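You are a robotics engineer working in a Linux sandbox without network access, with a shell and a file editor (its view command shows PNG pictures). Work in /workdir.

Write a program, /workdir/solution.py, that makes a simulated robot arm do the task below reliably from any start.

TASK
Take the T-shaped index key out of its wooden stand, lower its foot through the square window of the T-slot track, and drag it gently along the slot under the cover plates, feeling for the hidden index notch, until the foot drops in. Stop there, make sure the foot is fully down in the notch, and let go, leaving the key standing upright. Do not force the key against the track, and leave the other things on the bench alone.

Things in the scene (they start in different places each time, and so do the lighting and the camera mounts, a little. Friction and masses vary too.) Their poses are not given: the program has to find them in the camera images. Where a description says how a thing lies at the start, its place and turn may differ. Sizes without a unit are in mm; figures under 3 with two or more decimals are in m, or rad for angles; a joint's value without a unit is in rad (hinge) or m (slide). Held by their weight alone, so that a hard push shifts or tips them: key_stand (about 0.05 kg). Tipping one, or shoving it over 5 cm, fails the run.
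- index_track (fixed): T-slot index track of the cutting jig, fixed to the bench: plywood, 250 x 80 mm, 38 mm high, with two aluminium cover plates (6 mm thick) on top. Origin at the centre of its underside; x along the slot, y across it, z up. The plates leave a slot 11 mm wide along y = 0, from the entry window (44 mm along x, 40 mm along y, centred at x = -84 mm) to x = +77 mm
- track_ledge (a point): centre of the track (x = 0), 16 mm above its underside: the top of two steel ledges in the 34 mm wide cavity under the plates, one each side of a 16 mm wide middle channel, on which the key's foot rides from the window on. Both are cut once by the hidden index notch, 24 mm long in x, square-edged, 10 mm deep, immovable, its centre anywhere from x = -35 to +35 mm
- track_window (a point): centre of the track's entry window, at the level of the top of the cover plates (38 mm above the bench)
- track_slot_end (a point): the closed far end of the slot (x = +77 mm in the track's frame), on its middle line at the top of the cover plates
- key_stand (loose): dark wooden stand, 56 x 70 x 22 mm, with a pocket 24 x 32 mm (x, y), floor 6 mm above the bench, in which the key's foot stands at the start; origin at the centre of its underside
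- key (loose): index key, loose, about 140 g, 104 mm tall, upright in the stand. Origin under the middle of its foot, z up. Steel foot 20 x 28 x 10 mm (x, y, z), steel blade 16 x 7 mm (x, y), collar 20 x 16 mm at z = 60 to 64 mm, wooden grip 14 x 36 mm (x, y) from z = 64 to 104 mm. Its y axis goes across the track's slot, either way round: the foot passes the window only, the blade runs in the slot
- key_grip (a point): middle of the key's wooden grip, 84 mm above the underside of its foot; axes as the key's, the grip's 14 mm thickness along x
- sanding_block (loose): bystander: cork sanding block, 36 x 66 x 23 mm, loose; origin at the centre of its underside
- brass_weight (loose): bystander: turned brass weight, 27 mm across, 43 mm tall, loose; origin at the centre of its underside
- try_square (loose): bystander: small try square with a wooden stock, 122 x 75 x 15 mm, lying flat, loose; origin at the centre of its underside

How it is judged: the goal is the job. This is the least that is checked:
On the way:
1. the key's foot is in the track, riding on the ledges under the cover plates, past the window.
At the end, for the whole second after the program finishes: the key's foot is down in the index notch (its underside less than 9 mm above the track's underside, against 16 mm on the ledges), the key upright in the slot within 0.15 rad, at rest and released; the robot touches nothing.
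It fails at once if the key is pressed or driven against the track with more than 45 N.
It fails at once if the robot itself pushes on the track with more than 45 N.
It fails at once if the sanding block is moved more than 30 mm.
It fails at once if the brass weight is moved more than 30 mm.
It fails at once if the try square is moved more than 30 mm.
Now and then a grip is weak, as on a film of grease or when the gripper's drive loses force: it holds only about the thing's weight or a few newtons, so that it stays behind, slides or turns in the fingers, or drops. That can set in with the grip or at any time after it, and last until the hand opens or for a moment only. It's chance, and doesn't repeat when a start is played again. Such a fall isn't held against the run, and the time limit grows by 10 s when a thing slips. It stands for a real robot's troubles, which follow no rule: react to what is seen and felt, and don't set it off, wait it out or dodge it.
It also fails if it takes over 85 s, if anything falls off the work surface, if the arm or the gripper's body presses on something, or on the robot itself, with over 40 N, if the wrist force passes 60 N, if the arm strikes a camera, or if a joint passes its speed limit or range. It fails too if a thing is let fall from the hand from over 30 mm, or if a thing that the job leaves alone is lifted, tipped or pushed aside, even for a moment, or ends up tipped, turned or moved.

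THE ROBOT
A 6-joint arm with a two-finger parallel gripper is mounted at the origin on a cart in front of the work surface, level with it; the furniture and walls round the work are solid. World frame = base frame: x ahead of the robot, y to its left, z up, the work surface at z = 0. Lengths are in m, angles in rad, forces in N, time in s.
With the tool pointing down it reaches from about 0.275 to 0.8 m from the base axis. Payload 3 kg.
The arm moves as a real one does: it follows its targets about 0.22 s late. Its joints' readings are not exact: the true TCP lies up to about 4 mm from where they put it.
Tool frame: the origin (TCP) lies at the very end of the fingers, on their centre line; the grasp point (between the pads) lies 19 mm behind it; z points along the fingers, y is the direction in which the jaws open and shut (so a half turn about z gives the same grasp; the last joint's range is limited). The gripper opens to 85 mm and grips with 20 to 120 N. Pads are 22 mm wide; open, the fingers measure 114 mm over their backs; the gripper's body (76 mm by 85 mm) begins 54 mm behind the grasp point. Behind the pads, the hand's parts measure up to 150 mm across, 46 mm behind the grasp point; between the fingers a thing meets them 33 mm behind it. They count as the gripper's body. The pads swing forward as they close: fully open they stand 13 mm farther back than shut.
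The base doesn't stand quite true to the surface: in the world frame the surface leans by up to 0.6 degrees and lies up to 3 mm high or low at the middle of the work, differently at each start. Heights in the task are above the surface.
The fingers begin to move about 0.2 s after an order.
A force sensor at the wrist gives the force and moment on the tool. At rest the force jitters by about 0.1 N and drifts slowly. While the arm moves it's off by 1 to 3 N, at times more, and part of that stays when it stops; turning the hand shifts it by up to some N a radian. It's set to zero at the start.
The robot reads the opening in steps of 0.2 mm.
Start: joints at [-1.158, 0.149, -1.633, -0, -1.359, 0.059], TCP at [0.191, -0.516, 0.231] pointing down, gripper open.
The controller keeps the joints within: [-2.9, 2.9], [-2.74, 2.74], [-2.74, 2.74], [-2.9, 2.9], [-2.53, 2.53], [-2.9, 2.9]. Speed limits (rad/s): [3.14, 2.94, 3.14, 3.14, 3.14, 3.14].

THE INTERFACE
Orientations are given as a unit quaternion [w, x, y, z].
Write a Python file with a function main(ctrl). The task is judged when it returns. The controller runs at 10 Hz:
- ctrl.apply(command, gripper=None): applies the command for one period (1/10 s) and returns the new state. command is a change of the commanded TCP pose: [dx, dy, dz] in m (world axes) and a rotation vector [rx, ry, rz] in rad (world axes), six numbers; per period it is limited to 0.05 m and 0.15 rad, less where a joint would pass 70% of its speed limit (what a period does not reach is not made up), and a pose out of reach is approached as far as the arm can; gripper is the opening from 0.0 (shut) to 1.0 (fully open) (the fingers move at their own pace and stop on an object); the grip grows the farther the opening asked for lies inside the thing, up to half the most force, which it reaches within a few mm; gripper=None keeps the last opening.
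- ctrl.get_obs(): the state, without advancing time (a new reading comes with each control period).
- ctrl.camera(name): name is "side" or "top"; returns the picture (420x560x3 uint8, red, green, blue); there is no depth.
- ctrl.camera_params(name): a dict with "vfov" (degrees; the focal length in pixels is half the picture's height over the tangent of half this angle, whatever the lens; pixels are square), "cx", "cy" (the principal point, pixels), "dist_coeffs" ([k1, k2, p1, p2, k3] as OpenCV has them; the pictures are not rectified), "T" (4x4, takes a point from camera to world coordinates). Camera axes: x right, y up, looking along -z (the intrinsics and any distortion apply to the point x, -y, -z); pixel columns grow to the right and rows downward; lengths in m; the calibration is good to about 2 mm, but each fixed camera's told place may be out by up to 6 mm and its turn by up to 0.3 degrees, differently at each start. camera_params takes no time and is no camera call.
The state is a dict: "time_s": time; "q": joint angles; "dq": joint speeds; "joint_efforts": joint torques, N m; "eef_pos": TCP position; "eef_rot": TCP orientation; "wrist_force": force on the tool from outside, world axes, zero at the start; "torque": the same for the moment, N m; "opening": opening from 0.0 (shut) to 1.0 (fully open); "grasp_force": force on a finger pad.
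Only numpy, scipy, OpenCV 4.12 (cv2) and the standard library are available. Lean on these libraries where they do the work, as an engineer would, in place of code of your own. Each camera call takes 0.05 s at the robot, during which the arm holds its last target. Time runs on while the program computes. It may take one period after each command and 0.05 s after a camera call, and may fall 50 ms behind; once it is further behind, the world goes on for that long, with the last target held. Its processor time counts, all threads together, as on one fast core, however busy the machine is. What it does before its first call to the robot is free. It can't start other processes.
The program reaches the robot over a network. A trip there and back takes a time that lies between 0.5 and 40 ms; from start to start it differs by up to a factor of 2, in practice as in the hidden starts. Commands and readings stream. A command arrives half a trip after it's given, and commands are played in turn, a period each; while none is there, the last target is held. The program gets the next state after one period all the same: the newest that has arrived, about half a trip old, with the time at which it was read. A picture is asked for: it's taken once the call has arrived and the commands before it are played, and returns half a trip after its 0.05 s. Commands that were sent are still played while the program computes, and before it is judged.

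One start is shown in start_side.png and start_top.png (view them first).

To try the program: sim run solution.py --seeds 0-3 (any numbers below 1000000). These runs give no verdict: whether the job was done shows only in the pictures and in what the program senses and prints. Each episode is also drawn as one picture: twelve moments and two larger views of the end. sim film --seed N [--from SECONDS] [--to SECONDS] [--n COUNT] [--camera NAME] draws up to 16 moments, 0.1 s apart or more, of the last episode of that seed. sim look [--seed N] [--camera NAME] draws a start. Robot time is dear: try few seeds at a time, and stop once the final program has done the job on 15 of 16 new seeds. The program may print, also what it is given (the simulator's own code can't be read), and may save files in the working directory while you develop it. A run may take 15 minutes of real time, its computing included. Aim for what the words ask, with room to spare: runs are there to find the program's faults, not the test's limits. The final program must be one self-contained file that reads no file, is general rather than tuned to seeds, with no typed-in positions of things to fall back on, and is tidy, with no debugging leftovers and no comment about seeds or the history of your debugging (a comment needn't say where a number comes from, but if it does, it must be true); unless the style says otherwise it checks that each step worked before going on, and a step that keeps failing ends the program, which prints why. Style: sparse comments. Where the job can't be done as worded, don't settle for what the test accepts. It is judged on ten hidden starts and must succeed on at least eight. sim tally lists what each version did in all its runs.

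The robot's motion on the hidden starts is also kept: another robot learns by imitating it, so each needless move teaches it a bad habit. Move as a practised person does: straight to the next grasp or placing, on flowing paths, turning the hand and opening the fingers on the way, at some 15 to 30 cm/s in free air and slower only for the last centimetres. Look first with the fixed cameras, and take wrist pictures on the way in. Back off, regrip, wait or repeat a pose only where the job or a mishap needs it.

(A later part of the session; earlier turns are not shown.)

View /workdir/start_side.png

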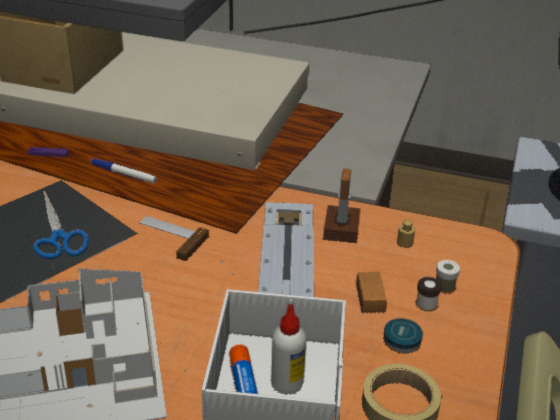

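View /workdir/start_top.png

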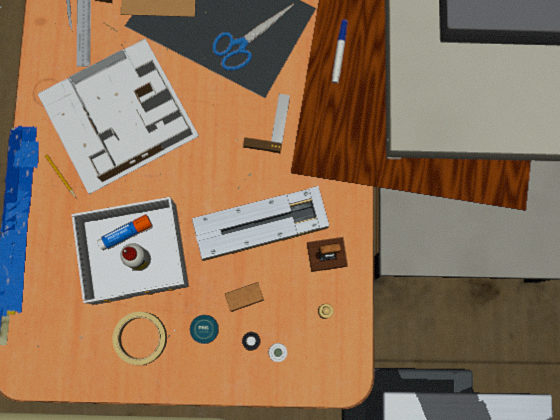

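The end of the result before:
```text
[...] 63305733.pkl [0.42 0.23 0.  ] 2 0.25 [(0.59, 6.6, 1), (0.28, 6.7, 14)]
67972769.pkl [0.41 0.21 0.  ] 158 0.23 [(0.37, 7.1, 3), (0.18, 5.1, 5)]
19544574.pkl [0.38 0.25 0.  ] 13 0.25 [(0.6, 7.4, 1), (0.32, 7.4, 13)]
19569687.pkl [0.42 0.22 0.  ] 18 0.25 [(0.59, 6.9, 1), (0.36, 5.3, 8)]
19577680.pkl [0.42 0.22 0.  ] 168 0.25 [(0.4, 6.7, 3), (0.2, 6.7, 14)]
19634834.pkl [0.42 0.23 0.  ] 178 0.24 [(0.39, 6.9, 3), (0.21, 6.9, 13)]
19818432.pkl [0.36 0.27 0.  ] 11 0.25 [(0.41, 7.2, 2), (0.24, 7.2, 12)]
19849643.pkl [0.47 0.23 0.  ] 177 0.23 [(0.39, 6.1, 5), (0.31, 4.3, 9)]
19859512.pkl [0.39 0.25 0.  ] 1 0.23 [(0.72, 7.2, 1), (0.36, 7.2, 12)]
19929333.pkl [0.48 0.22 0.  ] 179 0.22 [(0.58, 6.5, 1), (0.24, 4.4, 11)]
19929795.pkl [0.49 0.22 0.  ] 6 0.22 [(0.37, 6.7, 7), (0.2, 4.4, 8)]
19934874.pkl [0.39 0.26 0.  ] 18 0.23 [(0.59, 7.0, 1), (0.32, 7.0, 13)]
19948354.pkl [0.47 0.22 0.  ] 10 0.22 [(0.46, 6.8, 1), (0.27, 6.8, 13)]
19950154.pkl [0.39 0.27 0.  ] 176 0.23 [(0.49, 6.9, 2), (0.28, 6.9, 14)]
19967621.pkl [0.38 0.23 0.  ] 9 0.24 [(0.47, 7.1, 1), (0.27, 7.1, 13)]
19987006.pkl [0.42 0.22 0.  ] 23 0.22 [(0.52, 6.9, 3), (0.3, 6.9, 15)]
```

```bash
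cd /workdir && grep -n "DBG" solution.py; wc -l solution.py; cat solution.py | sed -n 1,470p
```

```bash
cd /workdir && sed -n '471,$p' solution.py; cat rec.py; cat off.py
```

```text
353:        DBG.append((round(float(match[v,u]),2),round(float(fits[-1][1]),1),round(float(np.linalg.norm(fits[-1][0].p[:2]-grid[v,u,:2])*1e3))))
914 solution.py
"""Puts the index key into the T-slot track and seats it in the hidden notch.

Positions are in the top camera's frame: the side camera is aligned to it on the track,
and the robot on its fingers as the side camera sees them.
"""
import itertools

import cv2
import numpy as np
from scipy.interpolate import BPoly
from scipy.optimize import minimize
from scipy.spatial.transform import Rotation

cv2.setNumThreads(1)
MM, DT = 1e-3, 0.1
UP = np.array([0.0, 0.0, 1.0])

PLATE_Z, SHOULDER_Z, LEDGE_Z, NOTCH_Z, POCKET_Z = np.array([38, 32, 16, 6, 6]) * MM
ENTRY_X, HOVER_Z, NOTCH_REACH = -88 * MM, 19.5 * MM, 43 * MM
MAX_GAP, OPEN_GAP, PRIED_GAP = 85 * MM, 47 * MM, 14.7 * MM
CLUTTER_Z = 52 * MM  # clears the tallest loose thing
GRASP_Z = 73 * MM  # fingertips above the key's underside
KEY_WEIGHT, PRESS, FIRM_GRIP, LIGHT_GRIP = 1.4, 6.0, 40.0, 2.5  # N
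KEY_SEEN = 0.27


class Failure(Exception):
    """Ends the program."""


class Mishap(Exception):
    """Calls for letting go and gripping anew."""


# ---- Geometry

class Pose:
    def __init__(self, p, R=np.eye(3)):
        self.p, self.R = np.array(p, float), R

    def __call__(self, local):
        return np.asarray(local) @ self.R.T + self.p

    def __matmul__(self, other):
        return Pose(self(other.p), self.R @ other.R)

    def local(self, world):
        return (np.asarray(world) - self.p) @ self.R

    def inverse(self):
        return Pose(-self.p @ self.R, self.R.T)

    def moved(self, shift):
        return Pose(self.p + shift, self.R)

    def raised(self, height):
        return self.moved(height * UP)

    def turned(self, rotvec, about):
        R = Rotation.from_rotvec(rotvec).as_matrix()
        return Pose(about + R @ (self.p - about), R @ self.R)


def rot_z(angle):
    c, s = np.cos(angle), np.sin(angle)
    return np.array([[c, -s, 0], [s, c, 0], [0, 0, 1]])


def heading(v):
    return np.arctan2(v[1], v[0])


def pointing_down(jaws):
    """The hand's orientation with its jaws along the given heading."""
    return rot_z(jaws + np.pi / 2) @ np.diag([1, -1, -1])


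def offsets(half_x, half_y, step=1.5 * MM):
    nx, ny = round(half_x / step), round(half_y / step)
    return np.mgrid[-nx:nx + 1, -ny:ny + 1, 0:1].reshape(3, -1).T * step


def excess(value, limit):
    return value - np.clip(value, -limit, limit)


def box(sx, sy, z0, z1, x=0, y=0):
    return np.array([[x - sx / 2, y - sy / 2, z0], [x + sx / 2, y + sy / 2, z1]]) * MM


def box_edges(b):
    corners = itertools.product((0, 1), repeat=3)
    return [(b[i, range(3)], b[j, range(3)]) for i, j in itertools.combinations(corners, 2)
            if np.abs(np.subtract(i, j)).sum() == 1]


def outline(points, z):
    corners = np.c_[points, np.full(len(points), z)] * MM
    return list(zip(corners, np.roll(corners, -1, 0)))


def face_spots(b):
    ticks = [np.linspace(lo + 1.5 * MM, hi - 1.5 * MM, round((hi - lo) / (4 * MM))) for lo, hi in b.T]
    return np.array([p for i in range(3) for p in itertools.product(*ticks[:i], b[:, i], *ticks[i + 1:])])


def fingers(gap):
    swing = 13 * (gap / MAX_GAP) ** 2.3
    half = gap / MM / 2
    return [b for s in (-1, 1) for b in (box(22, 7.5, -37 - swing, -swing, y=s * (half + 3.75)),
                                         box(14, 5.5, -37 - swing, -3 - swing, y=s * (half + 10.25)))]


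def hidden(points, eye, solids):
    result = np.zeros(points.shape[:-1], bool)
    for pose, b in solids:
        start = pose.local(points)
        ray = pose.local(eye) - start + 1e-12
        t0, t1 = (b[0] + 0.1 * MM - start) / ray, (b[1] - 0.1 * MM - start) / ray
        result |= np.maximum(np.minimum(t0, t1).max(-1), 0) < np.maximum(t0, t1).min(-1)
    return result


KEY = FOOT, BLADE, COLLAR, GRIP = box(20, 28, 0, 10), box(16, 7, 10, 60), box(20, 16, 60, 64), box(14, 36, 64, 104)
KEY_EDGES = box_edges(FOOT) + box_edges(BLADE) + box_edges(GRIP)
WOOD_SPOTS, STEEL_SPOTS = face_spots(GRIP), np.vstack([face_spots(b) for b in (FOOT, BLADE, COLLAR)])
STAND = [b for s in (-1, 1) for b in (box(16, 70, 0, 22, x=20 * s), box(56, 19, 0, 22, y=25.5 * s))]
STAND_EDGES = box_edges(box(56, 70, 0, 22)) + outline([(-12, -16), (12, -16), (12, 16), (-12, 16)], 22)
TRACK = [box(19, 80, 0, 38, x=-115.5), box(48, 80, 0, 38, x=101)] + [
    b for s in (-1, 1) for b in (box(250, 23, 0, 32, y=28.5 * s), box(44, 20, 32, 38, -84, 30 * s),
                                 box(139, 34.5, 32, 38, 7.5, 22.75 * s))]
TRACK_EDGES = (outline([(-125, -40), (125, -40), (125, 40), (-125, 40)], 38)
               + outline([(-106, -20), (-62, -20), (-62, -5.5), (77, -5.5),
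                          (77, 5.5), (-62, 5.5), (-62, 20), (-106, 20)], 38))
KNUCKLES = box(34, 90, -110, -45)


def placed(pose, boxes):
    return [(pose, b) for b in boxes]


# ---- Vision

def sample(image, pixels):
    return cv2.remap(image, np.float32(pixels), None, cv2.INTER_LINEAR, borderMode=cv2.BORDER_REPLICATE)


def warmth(colour):
    """0 for grey metal, 1 for wood."""
    return np.clip(((colour[..., 0] - colour[..., 2]) / (colour.sum(-1) + 10) - 0.08) / 0.14, 0, 1)


class Camera:
    def __init__(self, ctrl, name):
        params = ctrl.camera_params(name)
        T = np.array(params["T"])
        self.ctrl, self.name = ctrl, name
        self.pose = Pose(T[:3, 3], T[:3, :3] * [1, -1, -1])
        self.focal = 210 / np.tan(np.radians(params["vfov"]) / 2)
        self.centre = np.array([params["cx"], params["cy"]])
        self.dist = params["dist_coeffs"]
        self.image = self.background = None

    def shoot(self):
        self.image = cv2.GaussianBlur(np.float32(self.ctrl.camera(self.name)), (0, 0), 0.6)

    def keep_background(self, key):
        """Keeps the present picture, with the key painted out."""
        mask = np.zeros(self.image.shape[:2], np.uint8)
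        for b in KEY:
            corners = self.project(key(list(itertools.product(*b.T))))
            cv2.fillConvexPoly(mask, cv2.convexHull(np.int32(corners.round())), 1)
        mask = cv2.dilate(mask, np.ones((5, 5)))
        self.background = np.float32(cv2.inpaint(np.uint8(self.image), mask, 3, cv2.INPAINT_TELEA))

    def project(self, points):
        # cv2.projectPoints also builds the Jacobian, which is too slow for the searches.
        c = self.pose.local(points)
        x, y = c[..., 0] / c[..., 2], c[..., 1] / c[..., 2]
        k1, k2, p1, p2, k3 = self.dist
        r2 = x * x + y * y
        k = 1 + r2 * (k1 + r2 * (k2 + r2 * k3))
        u = x * k + 2 * p1 * x * y + p2 * (r2 + 2 * x * x)
        v = y * k + 2 * p2 * x * y + p1 * (r2 + 2 * y * y)
        return np.stack([u, v], -1) * self.focal + self.centre

    def plan_view(self, centre, half, z, step):
        ticks = np.arange(-half, half, step)
        x, y = np.meshgrid(centre[0] + ticks, centre[1] + ticks)
        grid = np.stack([x, y, np.full_like(x, z)], -1)
        return sample(self.image, self.project(grid)), grid

    def shifts(self, wide, tall):
        return offsets(wide, tall) @ self.pose.R.T

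    def likeliest_move(self, shift, axes, spread):
        """The likeliest move in space that looks like shift, given its spread along the axes."""
        across = self.pose.R[:, :2]
        prior = axes @ np.diag(np.square(spread)) @ axes.T
        return prior @ across @ np.linalg.solve(across.T @ prior @ across, across.T @ shift)

    def new_materials(self):
        """Maps of what has newly appeared in the picture: steel in channel 0, wood in channel 1."""
        change = np.linalg.norm(np.log((self.image + 20) / (self.background + 20)), axis=2)
        change, wood = np.clip(change / 0.3 - 0.3, 0, 1), warmth(self.image)
        maps = np.dstack([change * (1 - wood), change * wood])
        return cv2.GaussianBlur(maps, (0, 0), 1.5) - 0.7 * cv2.blur(maps, (25, 25))


class EdgeView:
    """The edges of a model that one camera sees, cut into pieces of four points."""

    def __init__(self, camera, edges, pose, solids=(), piece=10 * MM):
        pieces = []
        for a, b in edges:
            n = max(1, round(np.linalg.norm(b - a) / piece))
            pieces.append(a + ((np.arange(4 * n) + 0.5) / (4 * n)).reshape(n, 4, 1) * (b - a))
        points = np.concatenate(pieces)
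        points = points[~hidden(pose(points), camera.pose.p, solids).any(1)]
        pixels = camera.project(pose(points))
        along = pixels[:, -1] - pixels[:, 0]
        self.weight = np.linalg.norm(along, axis=1) + 1e-9
        self.normal = np.repeat(along[:, ::-1] * [1, -1] / self.weight[:, None], 4, 0)
        self.camera, self.points = camera, points.reshape(-1, 3)

    def pixels(self, points, p, R):
        return self.camera.project(points @ R.T + np.atleast_2d(p)[:, None])

    def steps(self, image, pixels):
        step = sample(image, pixels + 0.7 * self.normal) - sample(image, pixels - 0.7 * self.normal)
        return (step[:, 0::4] + step[:, 1::4] + step[:, 2::4] + step[:, 3::4]) / 4

    def score(self, p, R):
        """Mean edge contrast for a batch of positions p, all with the rotation R."""
        if not len(self.points):
            return np.zeros(len(np.atleast_2d(p)))
        contrast = np.linalg.norm(self.steps(self.camera.image, self.pixels(self.points, p, R)), axis=2)
        return np.sqrt(contrast + 4) @ self.weight / self.weight.sum()


class KeyView(EdgeView):
    """Scores the key from 0 to 1 by the edges that the background lacks and by its materials."""

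    def __init__(self, camera, key, solids):
        solids = solids + placed(key, KEY)
        super().__init__(camera, KEY_EDGES, key, solids, piece=8 * MM)
        self.weight *= np.where(self.points[0::4, 2] == self.points[1::4, 2], 2, 1)
        self.patches = [p[~hidden(key(p), camera.pose.p, solids)] for p in (STEEL_SPOTS, WOOD_SPOTS)]

    def score(self, p, R):
        if len(self.weight) < 4:
            return np.zeros(len(np.atleast_2d(p)))
        camera, pixels = self.camera, self.pixels(self.points, p, R)
        now, before = self.steps(camera.image, pixels), self.steps(camera.background, pixels)
        shade = np.clip((now * before).sum(2) / ((before * before).sum(2) + 25), 0, 1)
        new = np.square(now - shade[..., None] * before).sum(2)
        score = new / (new + 64) @ self.weight / self.weight.sum()
        for wood, spots in enumerate(self.patches):
            if len(spots):
                score *= 1 - 0.8 * abs(warmth(sample(camera.image, self.pixels(spots, p, R))) - wood).mean(1)
        return score


def climb(pose, score, move, steps):
    """Maximises score(p, R) over the poses move(pose, d)."""
    def cost(v):
        trial = move(pose, v * steps)
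        return -score(trial.p, trial.R)[0]

    simplex = np.vstack([np.zeros(len(steps)), np.eye(len(steps))])
    best = minimize(cost, simplex[0], method="Nelder-Mead",
                    options={"initial_simplex": simplex, "xatol": 0.05, "fatol": np.inf})
    return move(pose, best.x * steps), -best.fun


def best_place(score, pose, shifts):
    scores = score(pose.p + shifts, pose.R)
    return pose.moved(shifts[scores.argmax()]), scores.max()


def best(fits):
    return max(fits, key=lambda fit: fit[1], default=(None, 0))


def joint_score(views):
    weights = [view.weight.sum() for view in views]
    return lambda p, R: np.average([view.score(p, R) for view in views], 0, weights)


def fit_on_bench(views, pose, half, turns):
    score = joint_score(views)
    pose, _ = best(best_place(score, pose.turned(a * UP, pose.p), offsets(half, half)) for a in turns)
    return climb(pose, score, lambda q, d: q.turned(d[2] * UP, q.p).moved([d[0], d[1], 0]), [MM, MM, 0.02])


def fit_across_sight(view, pose, wide=0.0, tall=0.0):
    across = view.camera.pose.R[:, :2]
    pose, _ = best_place(view.score, pose, view.camera.shifts(wide, tall))
    return climb(pose, view.score, lambda q, d: q.moved(across @ d), [MM, MM])


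def find_track(top):
    axis = top.pose.R[:, 2]
    view, grid = top.plan_view(top.pose.p - axis * top.pose.p[2] / axis[2], 0.4, PLATE_Z, 2 * MM)
    high, low = view.max(2), view.min(2)
    for colourful, dim in itertools.product((0.25, 0.15, 0.35), (0.5, 0.75)):
        metal = np.uint8((high - low < colourful * high) & (high > dim * np.percentile(high, 90)))
        for operation in cv2.MORPH_OPEN, cv2.MORPH_CLOSE:
            metal = cv2.morphologyEx(metal, operation, np.ones((3, 3)))
        guesses = []
        for contour in cv2.findContours(metal, cv2.RETR_LIST, cv2.CHAIN_APPROX_SIMPLE)[0]:
            (u, v), (w, h), angle = cv2.minAreaRect(contour)
            if abs(2 * max(w, h) - 250) < 25 and abs(2 * min(w, h) - 80) < 15:
                yaw = np.radians(angle + 90 * (h > w))
                guesses += [Pose(grid[round(v), round(u)] * [1, 1, 0], rot_z(yaw + a)) for a in (0, np.pi)]
        track, contrast = best(fit_on_bench([EdgeView(top, TRACK_EDGES, g)], g, 6 * MM, [0]) for g in guesses)
        if contrast > 7.5:
            return track
    raise Failure("cannot find the track in the top picture")


def align_camera(camera, track):
    """Shifts the camera's told place so that it sees the track where it is."""
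    seen, _ = fit_across_sight(EdgeView(camera, TRACK_EDGES, track, piece=20 * MM), track, 27 * MM, 27 * MM)
    camera.pose = camera.pose.moved(track.p - seen.p)


def find_stand(top, side, track):
    """Finds the stand with the key in it."""
    edges = STAND_EDGES + [(a + POCKET_Z * UP, b + POCKET_Z * UP) for a, b in box_edges(BLADE) + box_edges(GRIP)]

    def fit(stand, half, turns):
        solids = placed(stand, STAND) + placed(stand.raised(POCKET_Z), KEY) + placed(track, TRACK)
        return fit_on_bench([EdgeView(c, edges, stand, solids) for c in (top, side)], stand, half, turns)

    view, grid = top.plan_view(track.p, 0.3, 22 * MM, 3 * MM)
    red = view[..., 0]
    dark = np.clip(np.log(np.percentile(red, 70) / (red + 1)), 0, 1.3)
    x, y = np.meshgrid(*[np.arange(-20, 21) * 3.0] * 2)
    yaws, maps = np.arange(0, np.pi, np.pi / 18), []
    for c, s in zip(np.cos(yaws), np.sin(yaws)):
        margin = np.maximum(abs(c * x + s * y) - 28, abs(c * y - s * x) - 35)
        rim, around = (margin < 0) & (margin > -9), (margin > 0) & (margin < 6)
        maps.append(cv2.filter2D(dark * warmth(view), -1, rim / rim.sum())
                    - cv2.filter2D(dark, -1, around / around.sum()))
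    blade, grip = (np.mean([warmth(sample(side.image, side.project(grid + (z - 22) * MM * UP))) for z in heights], 0)
                   for heights in ((45, 50, 55), (85, 92, 99, 106)))
    match, yaw = np.max(maps, 0) * (1 - blade) * grip, yaws[np.argmax(maps, 0)]
    fits = []
    while len(fits) < 2 or (len(fits) < 10 and best(fits)[1] < 5.5):
        u, v = cv2.minMaxLoc(match)[3]
        fits.append(fit(Pose(grid[v, u] * [1, 1, 0], rot_z(yaw[v, u])), 7.5 * MM, np.arange(-2, 3) * 0.08))
        DBG.append((round(float(match[v,u]),2),round(float(fits[-1][1]),1),round(float(np.linalg.norm(fits[-1][0].p[:2]-grid[v,u,:2])*1e3))))
        cv2.circle(match, (u, v), 4, -1, -1)
    stand, contrast = fit(best(fits)[0], 0, [0])
    if contrast < 4.8:
        raise Failure("cannot find the key in its stand")
    return stand


def find_loose_key(cameras, near, solids):
    """Searches around a point for the key in any attitude; returns its pose and score."""
    maps = [c.new_materials() for c in cameras]

    def support(points, channel):
        return sum(sample(m, c.project(points))[..., channel] for c, m in zip(cameras, maps))

    def score_near(key):
        views = [KeyView(c, key, solids) for c in cameras]
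        return lambda p, R: np.mean([view.score(p, R) for view in views], 0)

    def polish(key):
        return climb(key, score_near(key), lambda q, d: q.turned(q.R @ d[3:], q(50 * MM * UP)).moved(d[:3]),
                     [2 * MM] * 3 + [0.06, 0.06, 0.2])

    blades = np.array([offsets(0.16, 0.16, 4 * MM) + [*near[:2], z] for z in np.arange(6, 85, 5) * MM])
    blades = blades.reshape(-1, 3)[np.argsort(-support(blades, 0).ravel())[:500]]
    n = np.arange(400)
    rise = 1 - 1.6 * n / len(n)
    axes = np.c_[np.c_[np.cos(2.4 * n), np.sin(2.4 * n)] * np.sqrt(1 - rise ** 2)[:, None], rise]
    table = sum(support(blades[:, None] + (z - 40) * MM * axes, int(z > 64))
                for z in (4, 16, 28, 40, 52, 60, 68, 78, 88, 100))
    jitter, guesses = np.mgrid[-1:2, -1:2, -2:3].reshape(3, -1).T * 2.5 * MM, []
    for _ in range(8):
        i, j = np.unravel_index(table.argmax(), table.shape)
        table[np.ix_(np.linalg.norm(blades - blades[i], axis=1) < 9 * MM, axes @ axes[j] > 0.97)] = -np.inf
        R = Rotation.align_vectors([axes[j]], [UP])[0].as_matrix()
        for spin in np.arange(0, np.pi, np.pi / 6):
            key = Pose(blades[i] - 40 * MM * axes[j], R @ rot_z(spin))
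            guesses.append(best_place(score_near(key), key, jitter @ key.R.T))
    guesses.sort(key=lambda guess: -guess[1])
    return polish(best(polish(key) for key, _ in guesses[:4])[0])


# ---- Motion

class Arm:
    def __init__(self, ctrl):
        self.ctrl, self.obs = ctrl, ctrl.get_obs()
        self.offset, self.bias = np.zeros(3), np.zeros(3)
        self.goal, self.speed = self.hand, 0.0

    @property
    def hand(self):
        R = Rotation.from_quat(np.roll(self.obs["eef_rot"], -1)).as_matrix()
        return Pose(self.obs["eef_pos"] + self.offset, R)

    @property
    def gap(self):
        return self.obs["opening"] * MAX_GAP

    @property
    def force(self):
        return self.obs["wrist_force"] - self.bias

    def tare(self):
        self.bias = np.array(self.obs["wrist_force"])

    def recalibrate(self, shift):
        self.offset, self.goal = self.offset + shift, self.goal.moved(shift)

    def step(self, goal, gap=None):
        move = goal.p - self.goal.p
        turn = Rotation.from_matrix(goal.R @ self.goal.R.T).as_rotvec()
        self.obs = self.ctrl.apply(np.r_[move, turn], None if gap is None else gap / MAX_GAP)
        self.goal, self.speed = goal, np.linalg.norm(move) / DT

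    def nudge(self, move, gap=None):
        self.step(self.goal.moved(move), gap)

    def wait(self, seconds, gap=None):
        for _ in range(round(seconds / DT)):
            self.step(self.goal, gap)

    def turn_to(self, goal):
        """The shortest turn to goal, and about where it leaves the last joint."""
        turn = Rotation.from_matrix(goal.R @ self.goal.R.T).as_rotvec()
        return turn, self.obs["q"][5] + heading(goal.p) - heading(self.goal.p) - turn[2]

    def facing(self, p, jaws):
        """Of the two downward poses with the jaws along a heading, the one that suits the last joint."""
        poses = [Pose(p, pointing_down(jaws + a)) for a in (0, np.pi)]
        return min(poses, key=lambda pose: abs(self.turn_to(pose)[1]))

    def path(self, goal, via=(), speed=0.28, accel=0.5, end_speed=0.0):
        """One pose per period along a Bezier curve with via as its inner control points."""
        start = self.goal
        curve = BPoly(np.array([start.p, *via, goal.p])[:, None], [0, 1])(np.linspace(0, 1, 200))
        s = np.r_[0, np.cumsum(np.linalg.norm(np.diff(curve, axis=0), axis=1) + 1e-9)]
        v = np.sqrt(np.minimum(self.speed ** 2 + 2 * accel * s, end_speed ** 2 + 2 * accel * (s[-1] - s)))
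        v = np.minimum(v, speed)
        t = np.r_[0, np.cumsum(2 * np.diff(s) / (v[1:] + v[:-1]))]
        turn, wrist = self.turn_to(goal)
        if abs(wrist) > 2.8 and abs(turn[2]) > 1:
            turn *= 1 - 2 * np.pi / np.linalg.norm(turn)
        n = max(1, round(t[-1] / DT), int(np.ceil(1.5 * np.linalg.norm(turn) / 0.14)))
        return [Pose([np.interp(u * t[-1], t, c) for c in curve.T],
                     Rotation.from_rotvec(turn * u * u * (3 - 2 * u)).as_matrix() @ start.R)
                for u in np.arange(1, n + 1) / n]

    def glide(self, goal, via=(), gap=None, watch=None, **pace):
        for pose in self.path(goal, via, **pace):
            self.step(pose, gap)
            if watch:
                watch()


# ---- The job

class Job:
```

```text
    def __init__(self, ctrl):
        self.ctrl, self.arm = ctrl, Arm(ctrl)
        self.top, self.side = Camera(ctrl, "top"), Camera(ctrl, "side")
        self.start = self.arm.hand
        self.track = self.stand = None
        self.key = None  # its pose while it is not held
        self.held = None  # its pose in the hand
        self.shifted = False  # whether it may have moved in the fingers
        self.line = 0.0  # where across the track the foot is steered
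        self.pinch = LIGHT_GRIP  # firmer for each try at standing the key up
        self.calibrated = False

    @property
    def foot(self):
        return self.track.local((self.arm.hand @ self.held).p)

    @property
    def foot_goal(self):
        return self.track.local((self.arm.goal @ self.held).p)

    @property
    def firm(self):
        return self.arm.obs["grasp_force"] > FIRM_GRIP

    def hand_for(self, x, z):
        return self.track @ Pose([x, self.line, z]) @ self.held.inverse()

    def in_track(self, p):
        x, y, _ = self.track.local(p)
        return abs(y) < 8 * MM and -100 * MM < x < 75 * MM

    def in_pocket(self, p):
        return np.linalg.norm((p - self.stand.p)[:2]) < 10 * MM

    def solids(self, hand):
        return (placed(hand, fingers(self.arm.gap) + [KNUCKLES])
                + placed(self.track, TRACK) + placed(self.stand, STAND))

    def check_held(self):
        if self.arm.gap < 9 * MM:
            raise Mishap("the key left the fingers")

    def check_firm(self):
        self.check_held()
        if not self.firm:
            raise Mishap("the grip went weak")

    def check_free(self, limit=12):
        self.check_held()
        if np.linalg.norm(self.arm.force) > limit:
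            raise Mishap("the key ran into something")

    def felt(self):
        """The contact force in the track's axes; follows the sensor's drift while there is none."""
        force = self.arm.force
        if np.linalg.norm(force) < 1.2:
            self.arm.bias += 0.15 * force
        return force @ self.track.R

    def survey(self):
        self.top.shoot()
        self.side.shoot()
        self.track = find_track(self.top)
        align_camera(self.side, self.track)
        self.stand = find_stand(self.top, self.side, self.track)
        self.key = self.stand.raised(POCKET_Z)
        self.top.keep_background(self.key)
        self.side.keep_background(self.key)

    def side_picture(self):
        """Takes a picture and returns the hand's pose in it."""
        before = self.arm.hand
        self.side.shoot()
        self.arm.obs = self.ctrl.get_obs()
        return self.arm.hand.moved((before.p - self.arm.hand.p) / 2)

    def calibrate_hand(self):
        for _ in range(3):
            hand, parts = self.side_picture(), fingers(self.arm.gap)
            edges = [e for b in parts for e in box_edges(b) if max(e[0][2], e[1][2]) > -20 * MM]
            view = EdgeView(self.side, edges, hand, placed(hand, parts))
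            seen, contrast = fit_across_sight(view, hand, 21 * MM, 18 * MM)
            if contrast > 4.3:
                self.arm.recalibrate(self.side.likeliest_move(seen.p - hand.p, np.eye(3), [4, 4, 2.5]))
                self.calibrated = True
                return
            self.arm.wait(0.2)
        raise Failure("cannot see the fingers in the side picture")

    def see_held_key(self, wide):
        """The key's pose in the hand as the side camera sees it, and whether it has slid or turned."""
        hand, side = self.side_picture(), self.side
        key, solids, pads = hand @ self.held, self.solids(hand), hand(-15 * MM * UP)
        shifts = side.shifts(3 * MM, 24 * MM)
        shifts = shifts[shifts[:, 2] < 4 * MM]

        def fit(rolls):
            guesses = [key.turned(roll * hand.R[:, 1], pads).moved(aside * side.pose.R[:, 0])
                       for roll in rolls for aside in np.arange(-wide, wide + MM, 7.5 * MM)]
            return best(best_place(KeyView(side, g, solids).score, g, shifts) for g in guesses)

        seen, score = fit([0])
        shifted = (seen.p - key.p)[2] < -5 * MM or score < KEY_SEEN or self.shifted
        if shifted:
            seen, score = fit(np.linspace(-0.9, 0.9, 19))
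            if score < 0.7 * KEY_SEEN:
                raise Mishap("the key is not to be seen in the hand")
            seen, _ = climb(seen, KeyView(side, seen, solids).score,
                            lambda q, d: q.turned(d[2] * hand.R[:, 1], pads).moved(side.pose.R[:, :2] @ d[:2]),
                            [MM, MM, 0.03])
        seen, _ = fit_across_sight(EdgeView(side, KEY_EDGES, seen, solids + placed(seen, KEY)), seen)
        gripped = key.local(pads)
        shift = seen(gripped) - pads
        move = side.likeliest_move(shift, hand.R, [4, 3, 30 if shifted else 1])
        return hand.inverse() @ seen.moved(move - shift), shifted

    def approach(self, grasp, height, gap):
        above = grasp.raised(height)
        self.arm.glide(above, [above.p + 0.11 * UP + 0.15 * (self.arm.goal.p - above.p), above.p + 0.07 * UP],
                       end_speed=0.04, gap=gap)

    def pick(self):
        arm, along = self.arm, heading(self.track.R[:, 0])
        skew = (heading(self.key.R[:, 0]) - along + np.pi / 2) % np.pi - np.pi / 2
        key = Pose(self.key(GRASP_Z * UP) - GRASP_Z * UP, rot_z(along + skew))
        grasp = Pose(key(GRASP_Z * UP), rot_z(skew) @ arm.facing(self.track.p, along).R)
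        if np.linalg.norm((grasp.p - arm.goal.p)[:2]) > 0.1:
            self.approach(grasp, 45 * MM, OPEN_GAP)
        elif abs(arm.goal.local(grasp.p)[1]) > 10 * MM or grasp.R[:, 1] @ arm.goal.R[:, 1] < 0.95:
            self.withdraw()
            arm.glide(grasp.raised(55 * MM), gap=OPEN_GAP)
        if not self.calibrated:
            self.calibrate_hand()
        arm.glide(grasp, [grasp.p + UP * (arm.goal.p - grasp.p)[2] / 2], speed=0.08, accel=0.25)
        arm.wait(0.1)
        arm.tare()
        arm.bias -= KEY_WEIGHT * UP
        arm.wait(0.2, gap=0)
        for _ in range(4):
            arm.nudge(0.5 * MM * UP)  # the pads swing down as they close
        self.held, self.shifted, self.line = arm.hand.inverse() @ key, False, 0.0
        if not 11 * MM < arm.gap < 17 * MM:
            raise Mishap("the fingers did not close on the key")
        self.check_firm()

    def lift(self):
        load = np.linalg.norm(self.arm.force)

        def watch():
            self.check_free(load + 15)
            if self.foot[2] - self.key.p[2] < 12 * MM:
                self.check_firm()

        rise = max(PLATE_Z + 4 * MM - self.foot[2], 15 * MM)
        self.arm.glide(self.arm.goal.raised(rise), speed=0.07, accel=0.07, end_speed=0.07, watch=watch)
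        held, self.shifted = self.see_held_key(7.5 * MM)
        if self.shifted:
            self.held = held
            if self.foot[2] - self.key.p[2] < 14 * MM:
                raise Mishap("the key stayed behind")

    def carry(self, over=None):
        """Carries the key over the window; stops to look at it if the grip weakens on the way."""
        arm, over = self.arm, over or self.hand_for(ENTRY_X, PLATE_Z + 14 * MM)
        was_firm, load = self.firm, np.linalg.norm(arm.force)
        via = [np.r_[arm.goal.p[:2], max(over.p[2], arm.goal.p[2])], over.p + 4 * MM * UP]
        for pose in arm.path(over, via, speed=0.18) + [over.raised(-MM), over.raised(-2 * MM)]:
            arm.step(pose)
            self.check_free(load + 12)
            if was_firm and not self.firm:
                print("the grip went weak on the way")
                arm.wait(0.3)
                self.check_held()
                self.shifted = True
                self.held, _ = self.see_held_key(15 * MM)
                return self.carry()

    def centre_hand_on_key(self):
        """The jaws centre the key, which tells the hand's place along the side camera's line of sight."""
        key, sight = self.arm.hand @ self.held, self.side.pose.R[:, 2]
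        self.arm.recalibrate(sight * self.held(GRASP_Z * UP)[1] / (sight @ self.arm.hand.R[:, 1]))
        self.held = self.arm.hand.inverse() @ key

    def line_up(self):
        for _ in range(3):
            before = self.held
            self.held, self.shifted = self.see_held_key(15 * MM)
            if not self.shifted:
                self.centre_hand_on_key()
                break
            if self.foot[2] < SHOULDER_Z - 4 * MM and abs(self.foot[1]) < 3 * MM:
                raise Mishap("the key has slid down into the window")
            aligned = np.linalg.norm(self.arm.turn_to(self.hand_for(ENTRY_X, PLATE_Z))[0]) < 0.06
            if aligned and np.linalg.norm(self.held.p - before.p) < 5 * MM:
                break
            self.carry()
        else:
            raise Mishap("the key keeps moving in the fingers")
        x = np.clip(self.foot[0], ENTRY_X - 2 * MM, ENTRY_X + 5 * MM)
        self.arm.glide(self.hand_for(x, PLATE_Z + 2 * MM), speed=0.025, accel=0.1, end_speed=0.01,
                       watch=self.check_free)
        self.arm.tare()

    def steer(self, along, up, force):
        """One step along the track and up, keeping to its middle line but yielding to its walls."""
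        self.line += 0.05 * MM * excess(force[1], 1.2)
        aim = self.line + 0.5 * np.clip(self.line - self.foot[1], -3 * MM, 3 * MM)
        self.arm.nudge(self.track.R @ [along, np.clip(aim - self.foot_goal[1], -MM, MM), up])
        self.check_held()

    def sink(self):
        """Lowers the foot to just above the ledges; False if it meets something first."""
        while (force := self.felt())[2] < 4:
            if self.foot_goal[2] < HOVER_Z:
                return True
            self.steer(0.2 * MM, (-1.1 if self.firm else -0.6) * MM, force)
        return False

    def enter(self):
        for line in 0.0, 1.5 * MM, -1.5 * MM:
            self.line = line
            self.line_up()
            hovering = self.sink()
            if hovering and not self.shifted:
                return
            if hovering or self.foot[2] < SHOULDER_Z - 6 * MM:
                raise Mishap("the key has shifted in the fingers")
            print("the foot stopped short of the ledges")
            self.arm.nudge(3 * MM * UP)
            self.arm.glide(self.hand_for(ENTRY_X, PLATE_Z + 12 * MM), speed=0.04, accel=0.1, watch=self.check_held)
            self.arm.wait(0.3)
        raise Failure("the foot does not pass the window")

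    def drag(self):
        """Drags the foot along the ledges; True if it drops or is stopped where the notch may be.

        It lands on them already moving, because joints that reverse in contact press hard.
        A weak grip still pushes the key along, and is not opened here: on the notch's edge the key would topple.
        """
        arm, speed, riding = self.arm, 0.002, False
        while self.foot[0] < NOTCH_REACH:
            x, _, z = self.foot
            force = arm.force @ self.track.R
            if force[2] > 0.7 * PRESS or (force[2] > 1.5 and z < LEDGE_Z - MM):
                riding = True
                self.held = arm.hand.inverse() @ (arm.hand @ self.held).raised(excess(LEDGE_Z - z, MM))
            elif force[2] < 1.2:
                if riding and x > -NOTCH_REACH:
                    return True
                riding = False
            if z < LEDGE_Z - 12 * MM:
                raise Mishap("the foot does not meet the ledges")
            if force[0] < -5 - 0.5 * abs(force[2]) or arm.gap > PRIED_GAP:
                arm.nudge(-3 * MM * self.track.R[:, 0])
                return x > -NOTCH_REACH
            speed = min(speed + 0.003, 0.016 if x < -NOTCH_REACH - 5 * MM else 0.01)
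            self.steer(speed * DT, (0.025 if riding else 0.04) * MM * (force[2] - PRESS), force)
        return False

    def lower(self, floor):
        """Lowers the key until it bears on something, yielding to sideways forces."""
        speed = 0.003
        while self.foot[2] > floor - 3 * MM and self.arm.gap > 9 * MM:
            force = self.felt()
            if force[2] > (4 if self.firm else 8) + 0.5 * np.linalg.norm(force[:2]) or np.linalg.norm(force) > 20:
                break
            speed = min(speed + 0.001, 0.009 if self.foot[2] > floor + 4 * MM else 0.004)
            self.arm.nudge(self.track.R @ [*(0.04 * MM * excess(force[:2], 1.5)), -speed * DT])

    def back_up(self):
        """Lifts the foot off the ledges for a new run-up."""
        for _ in range(10):
            self.arm.nudge(MM * UP)
            if self.arm.force[2] < 2:
                break
        self.arm.nudge(min(HOVER_Z - MM - self.foot_goal[2], 0) * UP)
        x = self.foot[0]
        if x < -76 * MM:
            start, z = np.clip(x, ENTRY_X - 2 * MM, ENTRY_X + 2 * MM), HOVER_Z + 8 * MM
        else:
            start, z = -60 * MM if x > NOTCH_REACH - 2 * MM else x - 25 * MM, HOVER_Z - MM
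            start = ENTRY_X + 2 * MM if start < -66 * MM else start
        self.arm.glide(self.hand_for(start, z), speed=0.015, accel=0.03,
                       watch=lambda: self.check_free(18))
        self.arm.wait(0.3)
        self.sink()

    def index(self):
        for sidestep in 0, -1.5 * MM, 3 * MM:
            if sidestep:
                print("the foot is not in the notch yet")
                if self.foot[0] < -NOTCH_REACH:
                    self.line += sidestep
                self.back_up()
            if self.drag():
                self.lower(NOTCH_Z)
                if self.foot[2] < NOTCH_Z + 3 * MM:
                    return
        raise Mishap("the foot does not find the notch")

    def let_go(self):
        self.key = self.arm.hand @ self.held
        self.arm.nudge(MM * UP, gap=max(OPEN_GAP, self.arm.gap + 24 * MM))
        self.arm.wait(0.3)

    def withdraw(self):
        rise = self.key.p[2] + 0.135 - self.arm.goal.p[2]
        if rise > 5 * MM:
            self.arm.glide(self.arm.goal.raised(rise), speed=0.15)
            self.arm.wait(0.2)

    def set_down(self):
        arm, p = self.arm, (self.arm.hand @ self.held).p
        if np.linalg.norm(arm.force) > 12:
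            arm.nudge(4 * MM * arm.force / np.linalg.norm(arm.force))
        floor = LEDGE_Z if self.in_track(p) else POCKET_Z if self.in_pocket(p) else None
        if floor is not None and p[2] > floor + 2 * MM:
            self.lower(floor)

    def see_standing_key(self):
        """Looks for the key upright in the track or the pocket, where the hand left it."""
        x, _, z = self.track.local(self.key.p)
        if self.in_track(self.key.p):
            heights = (LEDGE_Z, NOTCH_Z) if abs(x) < NOTCH_REACH else (LEDGE_Z,)
            guesses, shifts = [self.track @ Pose([x, 0, h]) for h in heights], offsets(3 * MM, 2 * MM, MM)
        elif self.in_pocket(self.key.p):
            guesses, shifts = [Pose([*self.key.p[:2], POCKET_Z], self.stand.R)], offsets(6 * MM, 6 * MM)
        else:
            return None
        solids = self.solids(self.side_picture())
        fits = [best_place(KeyView(self.side, g, solids).score, g, shifts @ g.R.T) for g in guesses]
        key, score = max(fits, key=lambda fit: fit[1] * (1.1 if abs(fit[0].p[2] - z) < 3 * MM else 1))
        if score < KEY_SEEN:
            return None
        seen, _ = fit_across_sight(EdgeView(self.side, KEY_EDGES, key, solids + placed(key, KEY)), key)
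        return key.moved(self.side.likeliest_move(seen.p - key.p, np.eye(3), [1, 1, 0]))

    def search_for_key(self):
        """Swings the arm out of the top camera's view and looks with both cameras."""
        arm = self.arm
        swing = 0.7 * np.sign(heading(self.start.p) - heading(arm.goal.p))
        high = np.r_[arm.goal.p[:2], max(self.start.p[2], arm.goal.p[2])]
        aside = Pose(high, pointing_down(heading(arm.goal.R[:, 1]))).turned(swing * UP, np.zeros(3))
        arm.glide(aside, [high, high])
        for _ in range(2):
            arm.wait(0.3)
            self.top.shoot()
            self.side.shoot()
            key, score = find_loose_key([self.top, self.side], self.key.p, self.solids(arm.hand))
            if score > 0.4:
                return key
        raise Failure("the key is lost from sight")

    def stand_up(self):
        """Pinches a toppled key's grip lightly and swings it up about its foot."""
        arm, key = self.arm, self.key
        across = np.argmin(abs(key.R[2, :2]))
        width, height = (GRIP[1] - GRIP[0])[[across, 1 - across]]
        pivot, depth = 88 * MM * UP, min(13 * MM, height / 2 - MM)
        grasp = arm.facing(key(pivot) - depth * UP, heading(key.R[:, across]))
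        self.approach(grasp, max(depth + height / 2 + 10 * MM, CLUTTER_Z - grasp.p[2]), width + 16 * MM)
        arm.tare()
        for pose in arm.path(grasp, speed=0.015):
            arm.step(pose)
            if arm.force[2] > 5:
                arm.step(arm.hand.raised(2 * MM))
                break
        if arm.goal.p[2] > grasp.p[2] + depth + 3 * MM:
            self.withdraw()
            raise Failure("there is no room for the fingers beside the fallen key")
        arm.wait(0.6, gap=width - 0.6 * MM)

        heel = min(key(list(itertools.product(*FOOT.T)))[:, 2])
        upright = Pose([*key.p[:2], heel], Rotation.align_vectors([UP], [key.R[:, 2]])[0].as_matrix() @ key.R)
        top = Pose(upright(pivot) - depth * UP, grasp.R)
        bulge = 0.4 * np.linalg.norm(top.p - grasp.p)
        swing = arm.path(top, [grasp.p + bulge * UP, top.p + bulge * key.R[:, 2] * [1, 1, 0]], speed=0.06, accel=0.1)
        pinch, squeeze, relief = self.pinch * (1.6 if across else 1), 0.35 * MM, 0.0
        self.pinch *= 1.3
        for pose in swing + [top] * 3:
            arm.step(pose.raised(relief), width - squeeze)
            squeeze = max(squeeze + 0.007 * MM * np.clip(pinch - arm.obs["grasp_force"], -2, 5), 0.07 * MM)
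            relief += 0.3 * MM * max(arm.force[2] - 2.5, 0)
        arm.wait(0.4, gap=0)
        self.held, self.shifted, self.line = arm.hand.inverse() @ upright, True, 0.0
        self.check_held()
        arm.tare()
        arm.glide(arm.goal.raised(max(PLATE_Z + 10 * MM - heel, 15 * MM)), speed=0.05, accel=0.1, end_speed=0.05,
                  watch=self.check_free)

    def show_key(self):
        """Carries the key over the window with the jaws along the track, so that its lean can be seen."""
        over = self.arm.facing(self.hand_for(ENTRY_X, PLATE_Z + 22 * MM).p, heading(self.track.R[:, 0]))
        if (over @ self.held).R[:, 0] @ self.track.R[:, 0] < -0.5:
            self.held = self.held @ Pose(np.zeros(3), rot_z(np.pi))
        self.carry(over)

    def attempt(self):
        x, y, z = self.track.local(self.key.p)
        below_plates = -106 * MM < x < 77 * MM and abs(y) < 20 * MM and z < PLATE_Z - 12 * MM
        if self.key.R[2, 2] < np.cos(0.2):
            if below_plates and x > -68 * MM:
                raise Failure("the key has toppled with its foot under the cover plates")
            self.stand_up()
            self.show_key()
            self.enter()
        elif below_plates:
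            self.pick()
            self.back_up()
        else:
            self.pick()
            self.lift()
            self.carry()
            self.enter()
        self.index()

    def run(self):
        self.survey()
        for _ in range(6):
            if self.arm.obs["time_s"] > 82:
                break
            try:
                self.attempt()
            except Mishap as mishap:
                print(mishap)
                self.set_down()
                self.let_go()
            else:
                self.let_go()
                self.withdraw()
            self.key = self.see_standing_key() or self.search_for_key()
            if self.in_track(self.key.p) and self.key.p[2] < NOTCH_Z + 4 * MM and self.key.R[2, 2] > np.cos(0.15):
                self.withdraw()
                print("done: the key stands in the notch")
                return
        self.withdraw()
        raise Failure("out of tries or time, with the key not in the notch")


def main(ctrl):
    try:
        Job(ctrl).run()
    except Failure as failure:
        print("stopped:", failure)

_main = main
def main(ctrl):
    import pickle, time, sys, builtins
    rec = {'log': [], 'shots': [], 'cp': {n: ctrl.camera_params(n) for n in ('top', 'side')}, 'out': []}
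    jobs = []
    init = Job.__init__
    def new(self, *a):
        jobs.append(self); init(self, *a)
    Job.__init__ = new
    globals()['print'] = lambda *a: rec['out'].append('%.1f ' % ctrl.get_obs()['time_s'] + ' '.join(map(str, a)))
    def spy(cls, name, show):
        f = getattr(cls, name)
        def g(self, *a):
            r = f(self, *a); print(name, show(self, r)); return r
        setattr(cls, name, g)
    fm = lambda k: 'None' if k is None else '%s z%s' % ((jobs[0].track.local(k.p) * 1e3).round(1), (jobs[0].track.R.T @ k.R[:, 2]).round(2))
    spy(Job, 'see_held_key', lambda j, r: fm(j.arm.hand @ j.held) + ' -> ' + fm(j.arm.hand @ r[0]) + ' ' + str(r[1]))
    spy(Job, 'see_standing_key', lambda j, r: fm(r)); spy(Job, 'search_for_key', lambda j, r: fm(r))
    spy(Job, 'calibrate_hand', lambda j, r: (j.arm.offset * 1e3).round(1)); spy(Job, 'index', lambda j, r: (j.foot * 1e3).round(1))
    class P:
        def __getattr__(s, n): return getattr(ctrl, n)
        def apply(s, c, g=None):
            j = jobs[0]
            if 'HOOK' in globals(): g = HOOK(j, g)
            o = ctrl.apply(c, g)
            f = sys._getframe(1); names = []
            while f and f.f_code.co_name != 'main': names.append(f.f_code.co_name); f = f.f_back
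            try: foot = j.foot
            except Exception: foot = np.zeros(3)
            rec['log'].append((np.array(c), g, o, foot, j.arm.bias.copy(), names[::-1]))
            return o
        def camera(s, n):
            im = ctrl.camera(n); rec['shots'].append((n, im, ctrl.get_obs(), len(rec['log']))); return im
    try: _main(P())
    finally:
        j = jobs[0]
        rec['track'] = (j.track.p, j.track.R); rec['stand'] = (j.stand.p, j.stand.R); rec['offset'] = j.arm.offset
        rec['end'] = ctrl.camera('side')
        name = 'data/r%d.pkl' % (time.time_ns() // 1000000 % 10**9)
        pickle.dump(rec, open(name, 'wb')); builtins.print(name); builtins.print('\n'.join(rec['out']))
import solution as S,numpy as np,pickle,glob,time,cv2
class C:
    def __init__(s,d): s.d=d
    def camera(s,n): return s.d[n][0]
    def camera_params(s,n): return s.d[n][1]
    def get_obs(s): return s.d['obs']
if __name__=='__main__':
  for f in sorted(glob.glob('data/c*.pkl')):
    j=S.Job(C(pickle.load(open(f,'rb'))));t=time.process_time();j.survey()
    print(j.track.p.round(4),round(np.degrees(S.heading(j.track.R[:,0])),1),j.stand.p.round(4),round(np.degrees(S.heading(j.stand.R[:,0]))%180,1),round(time.process_time()-t,2))
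```

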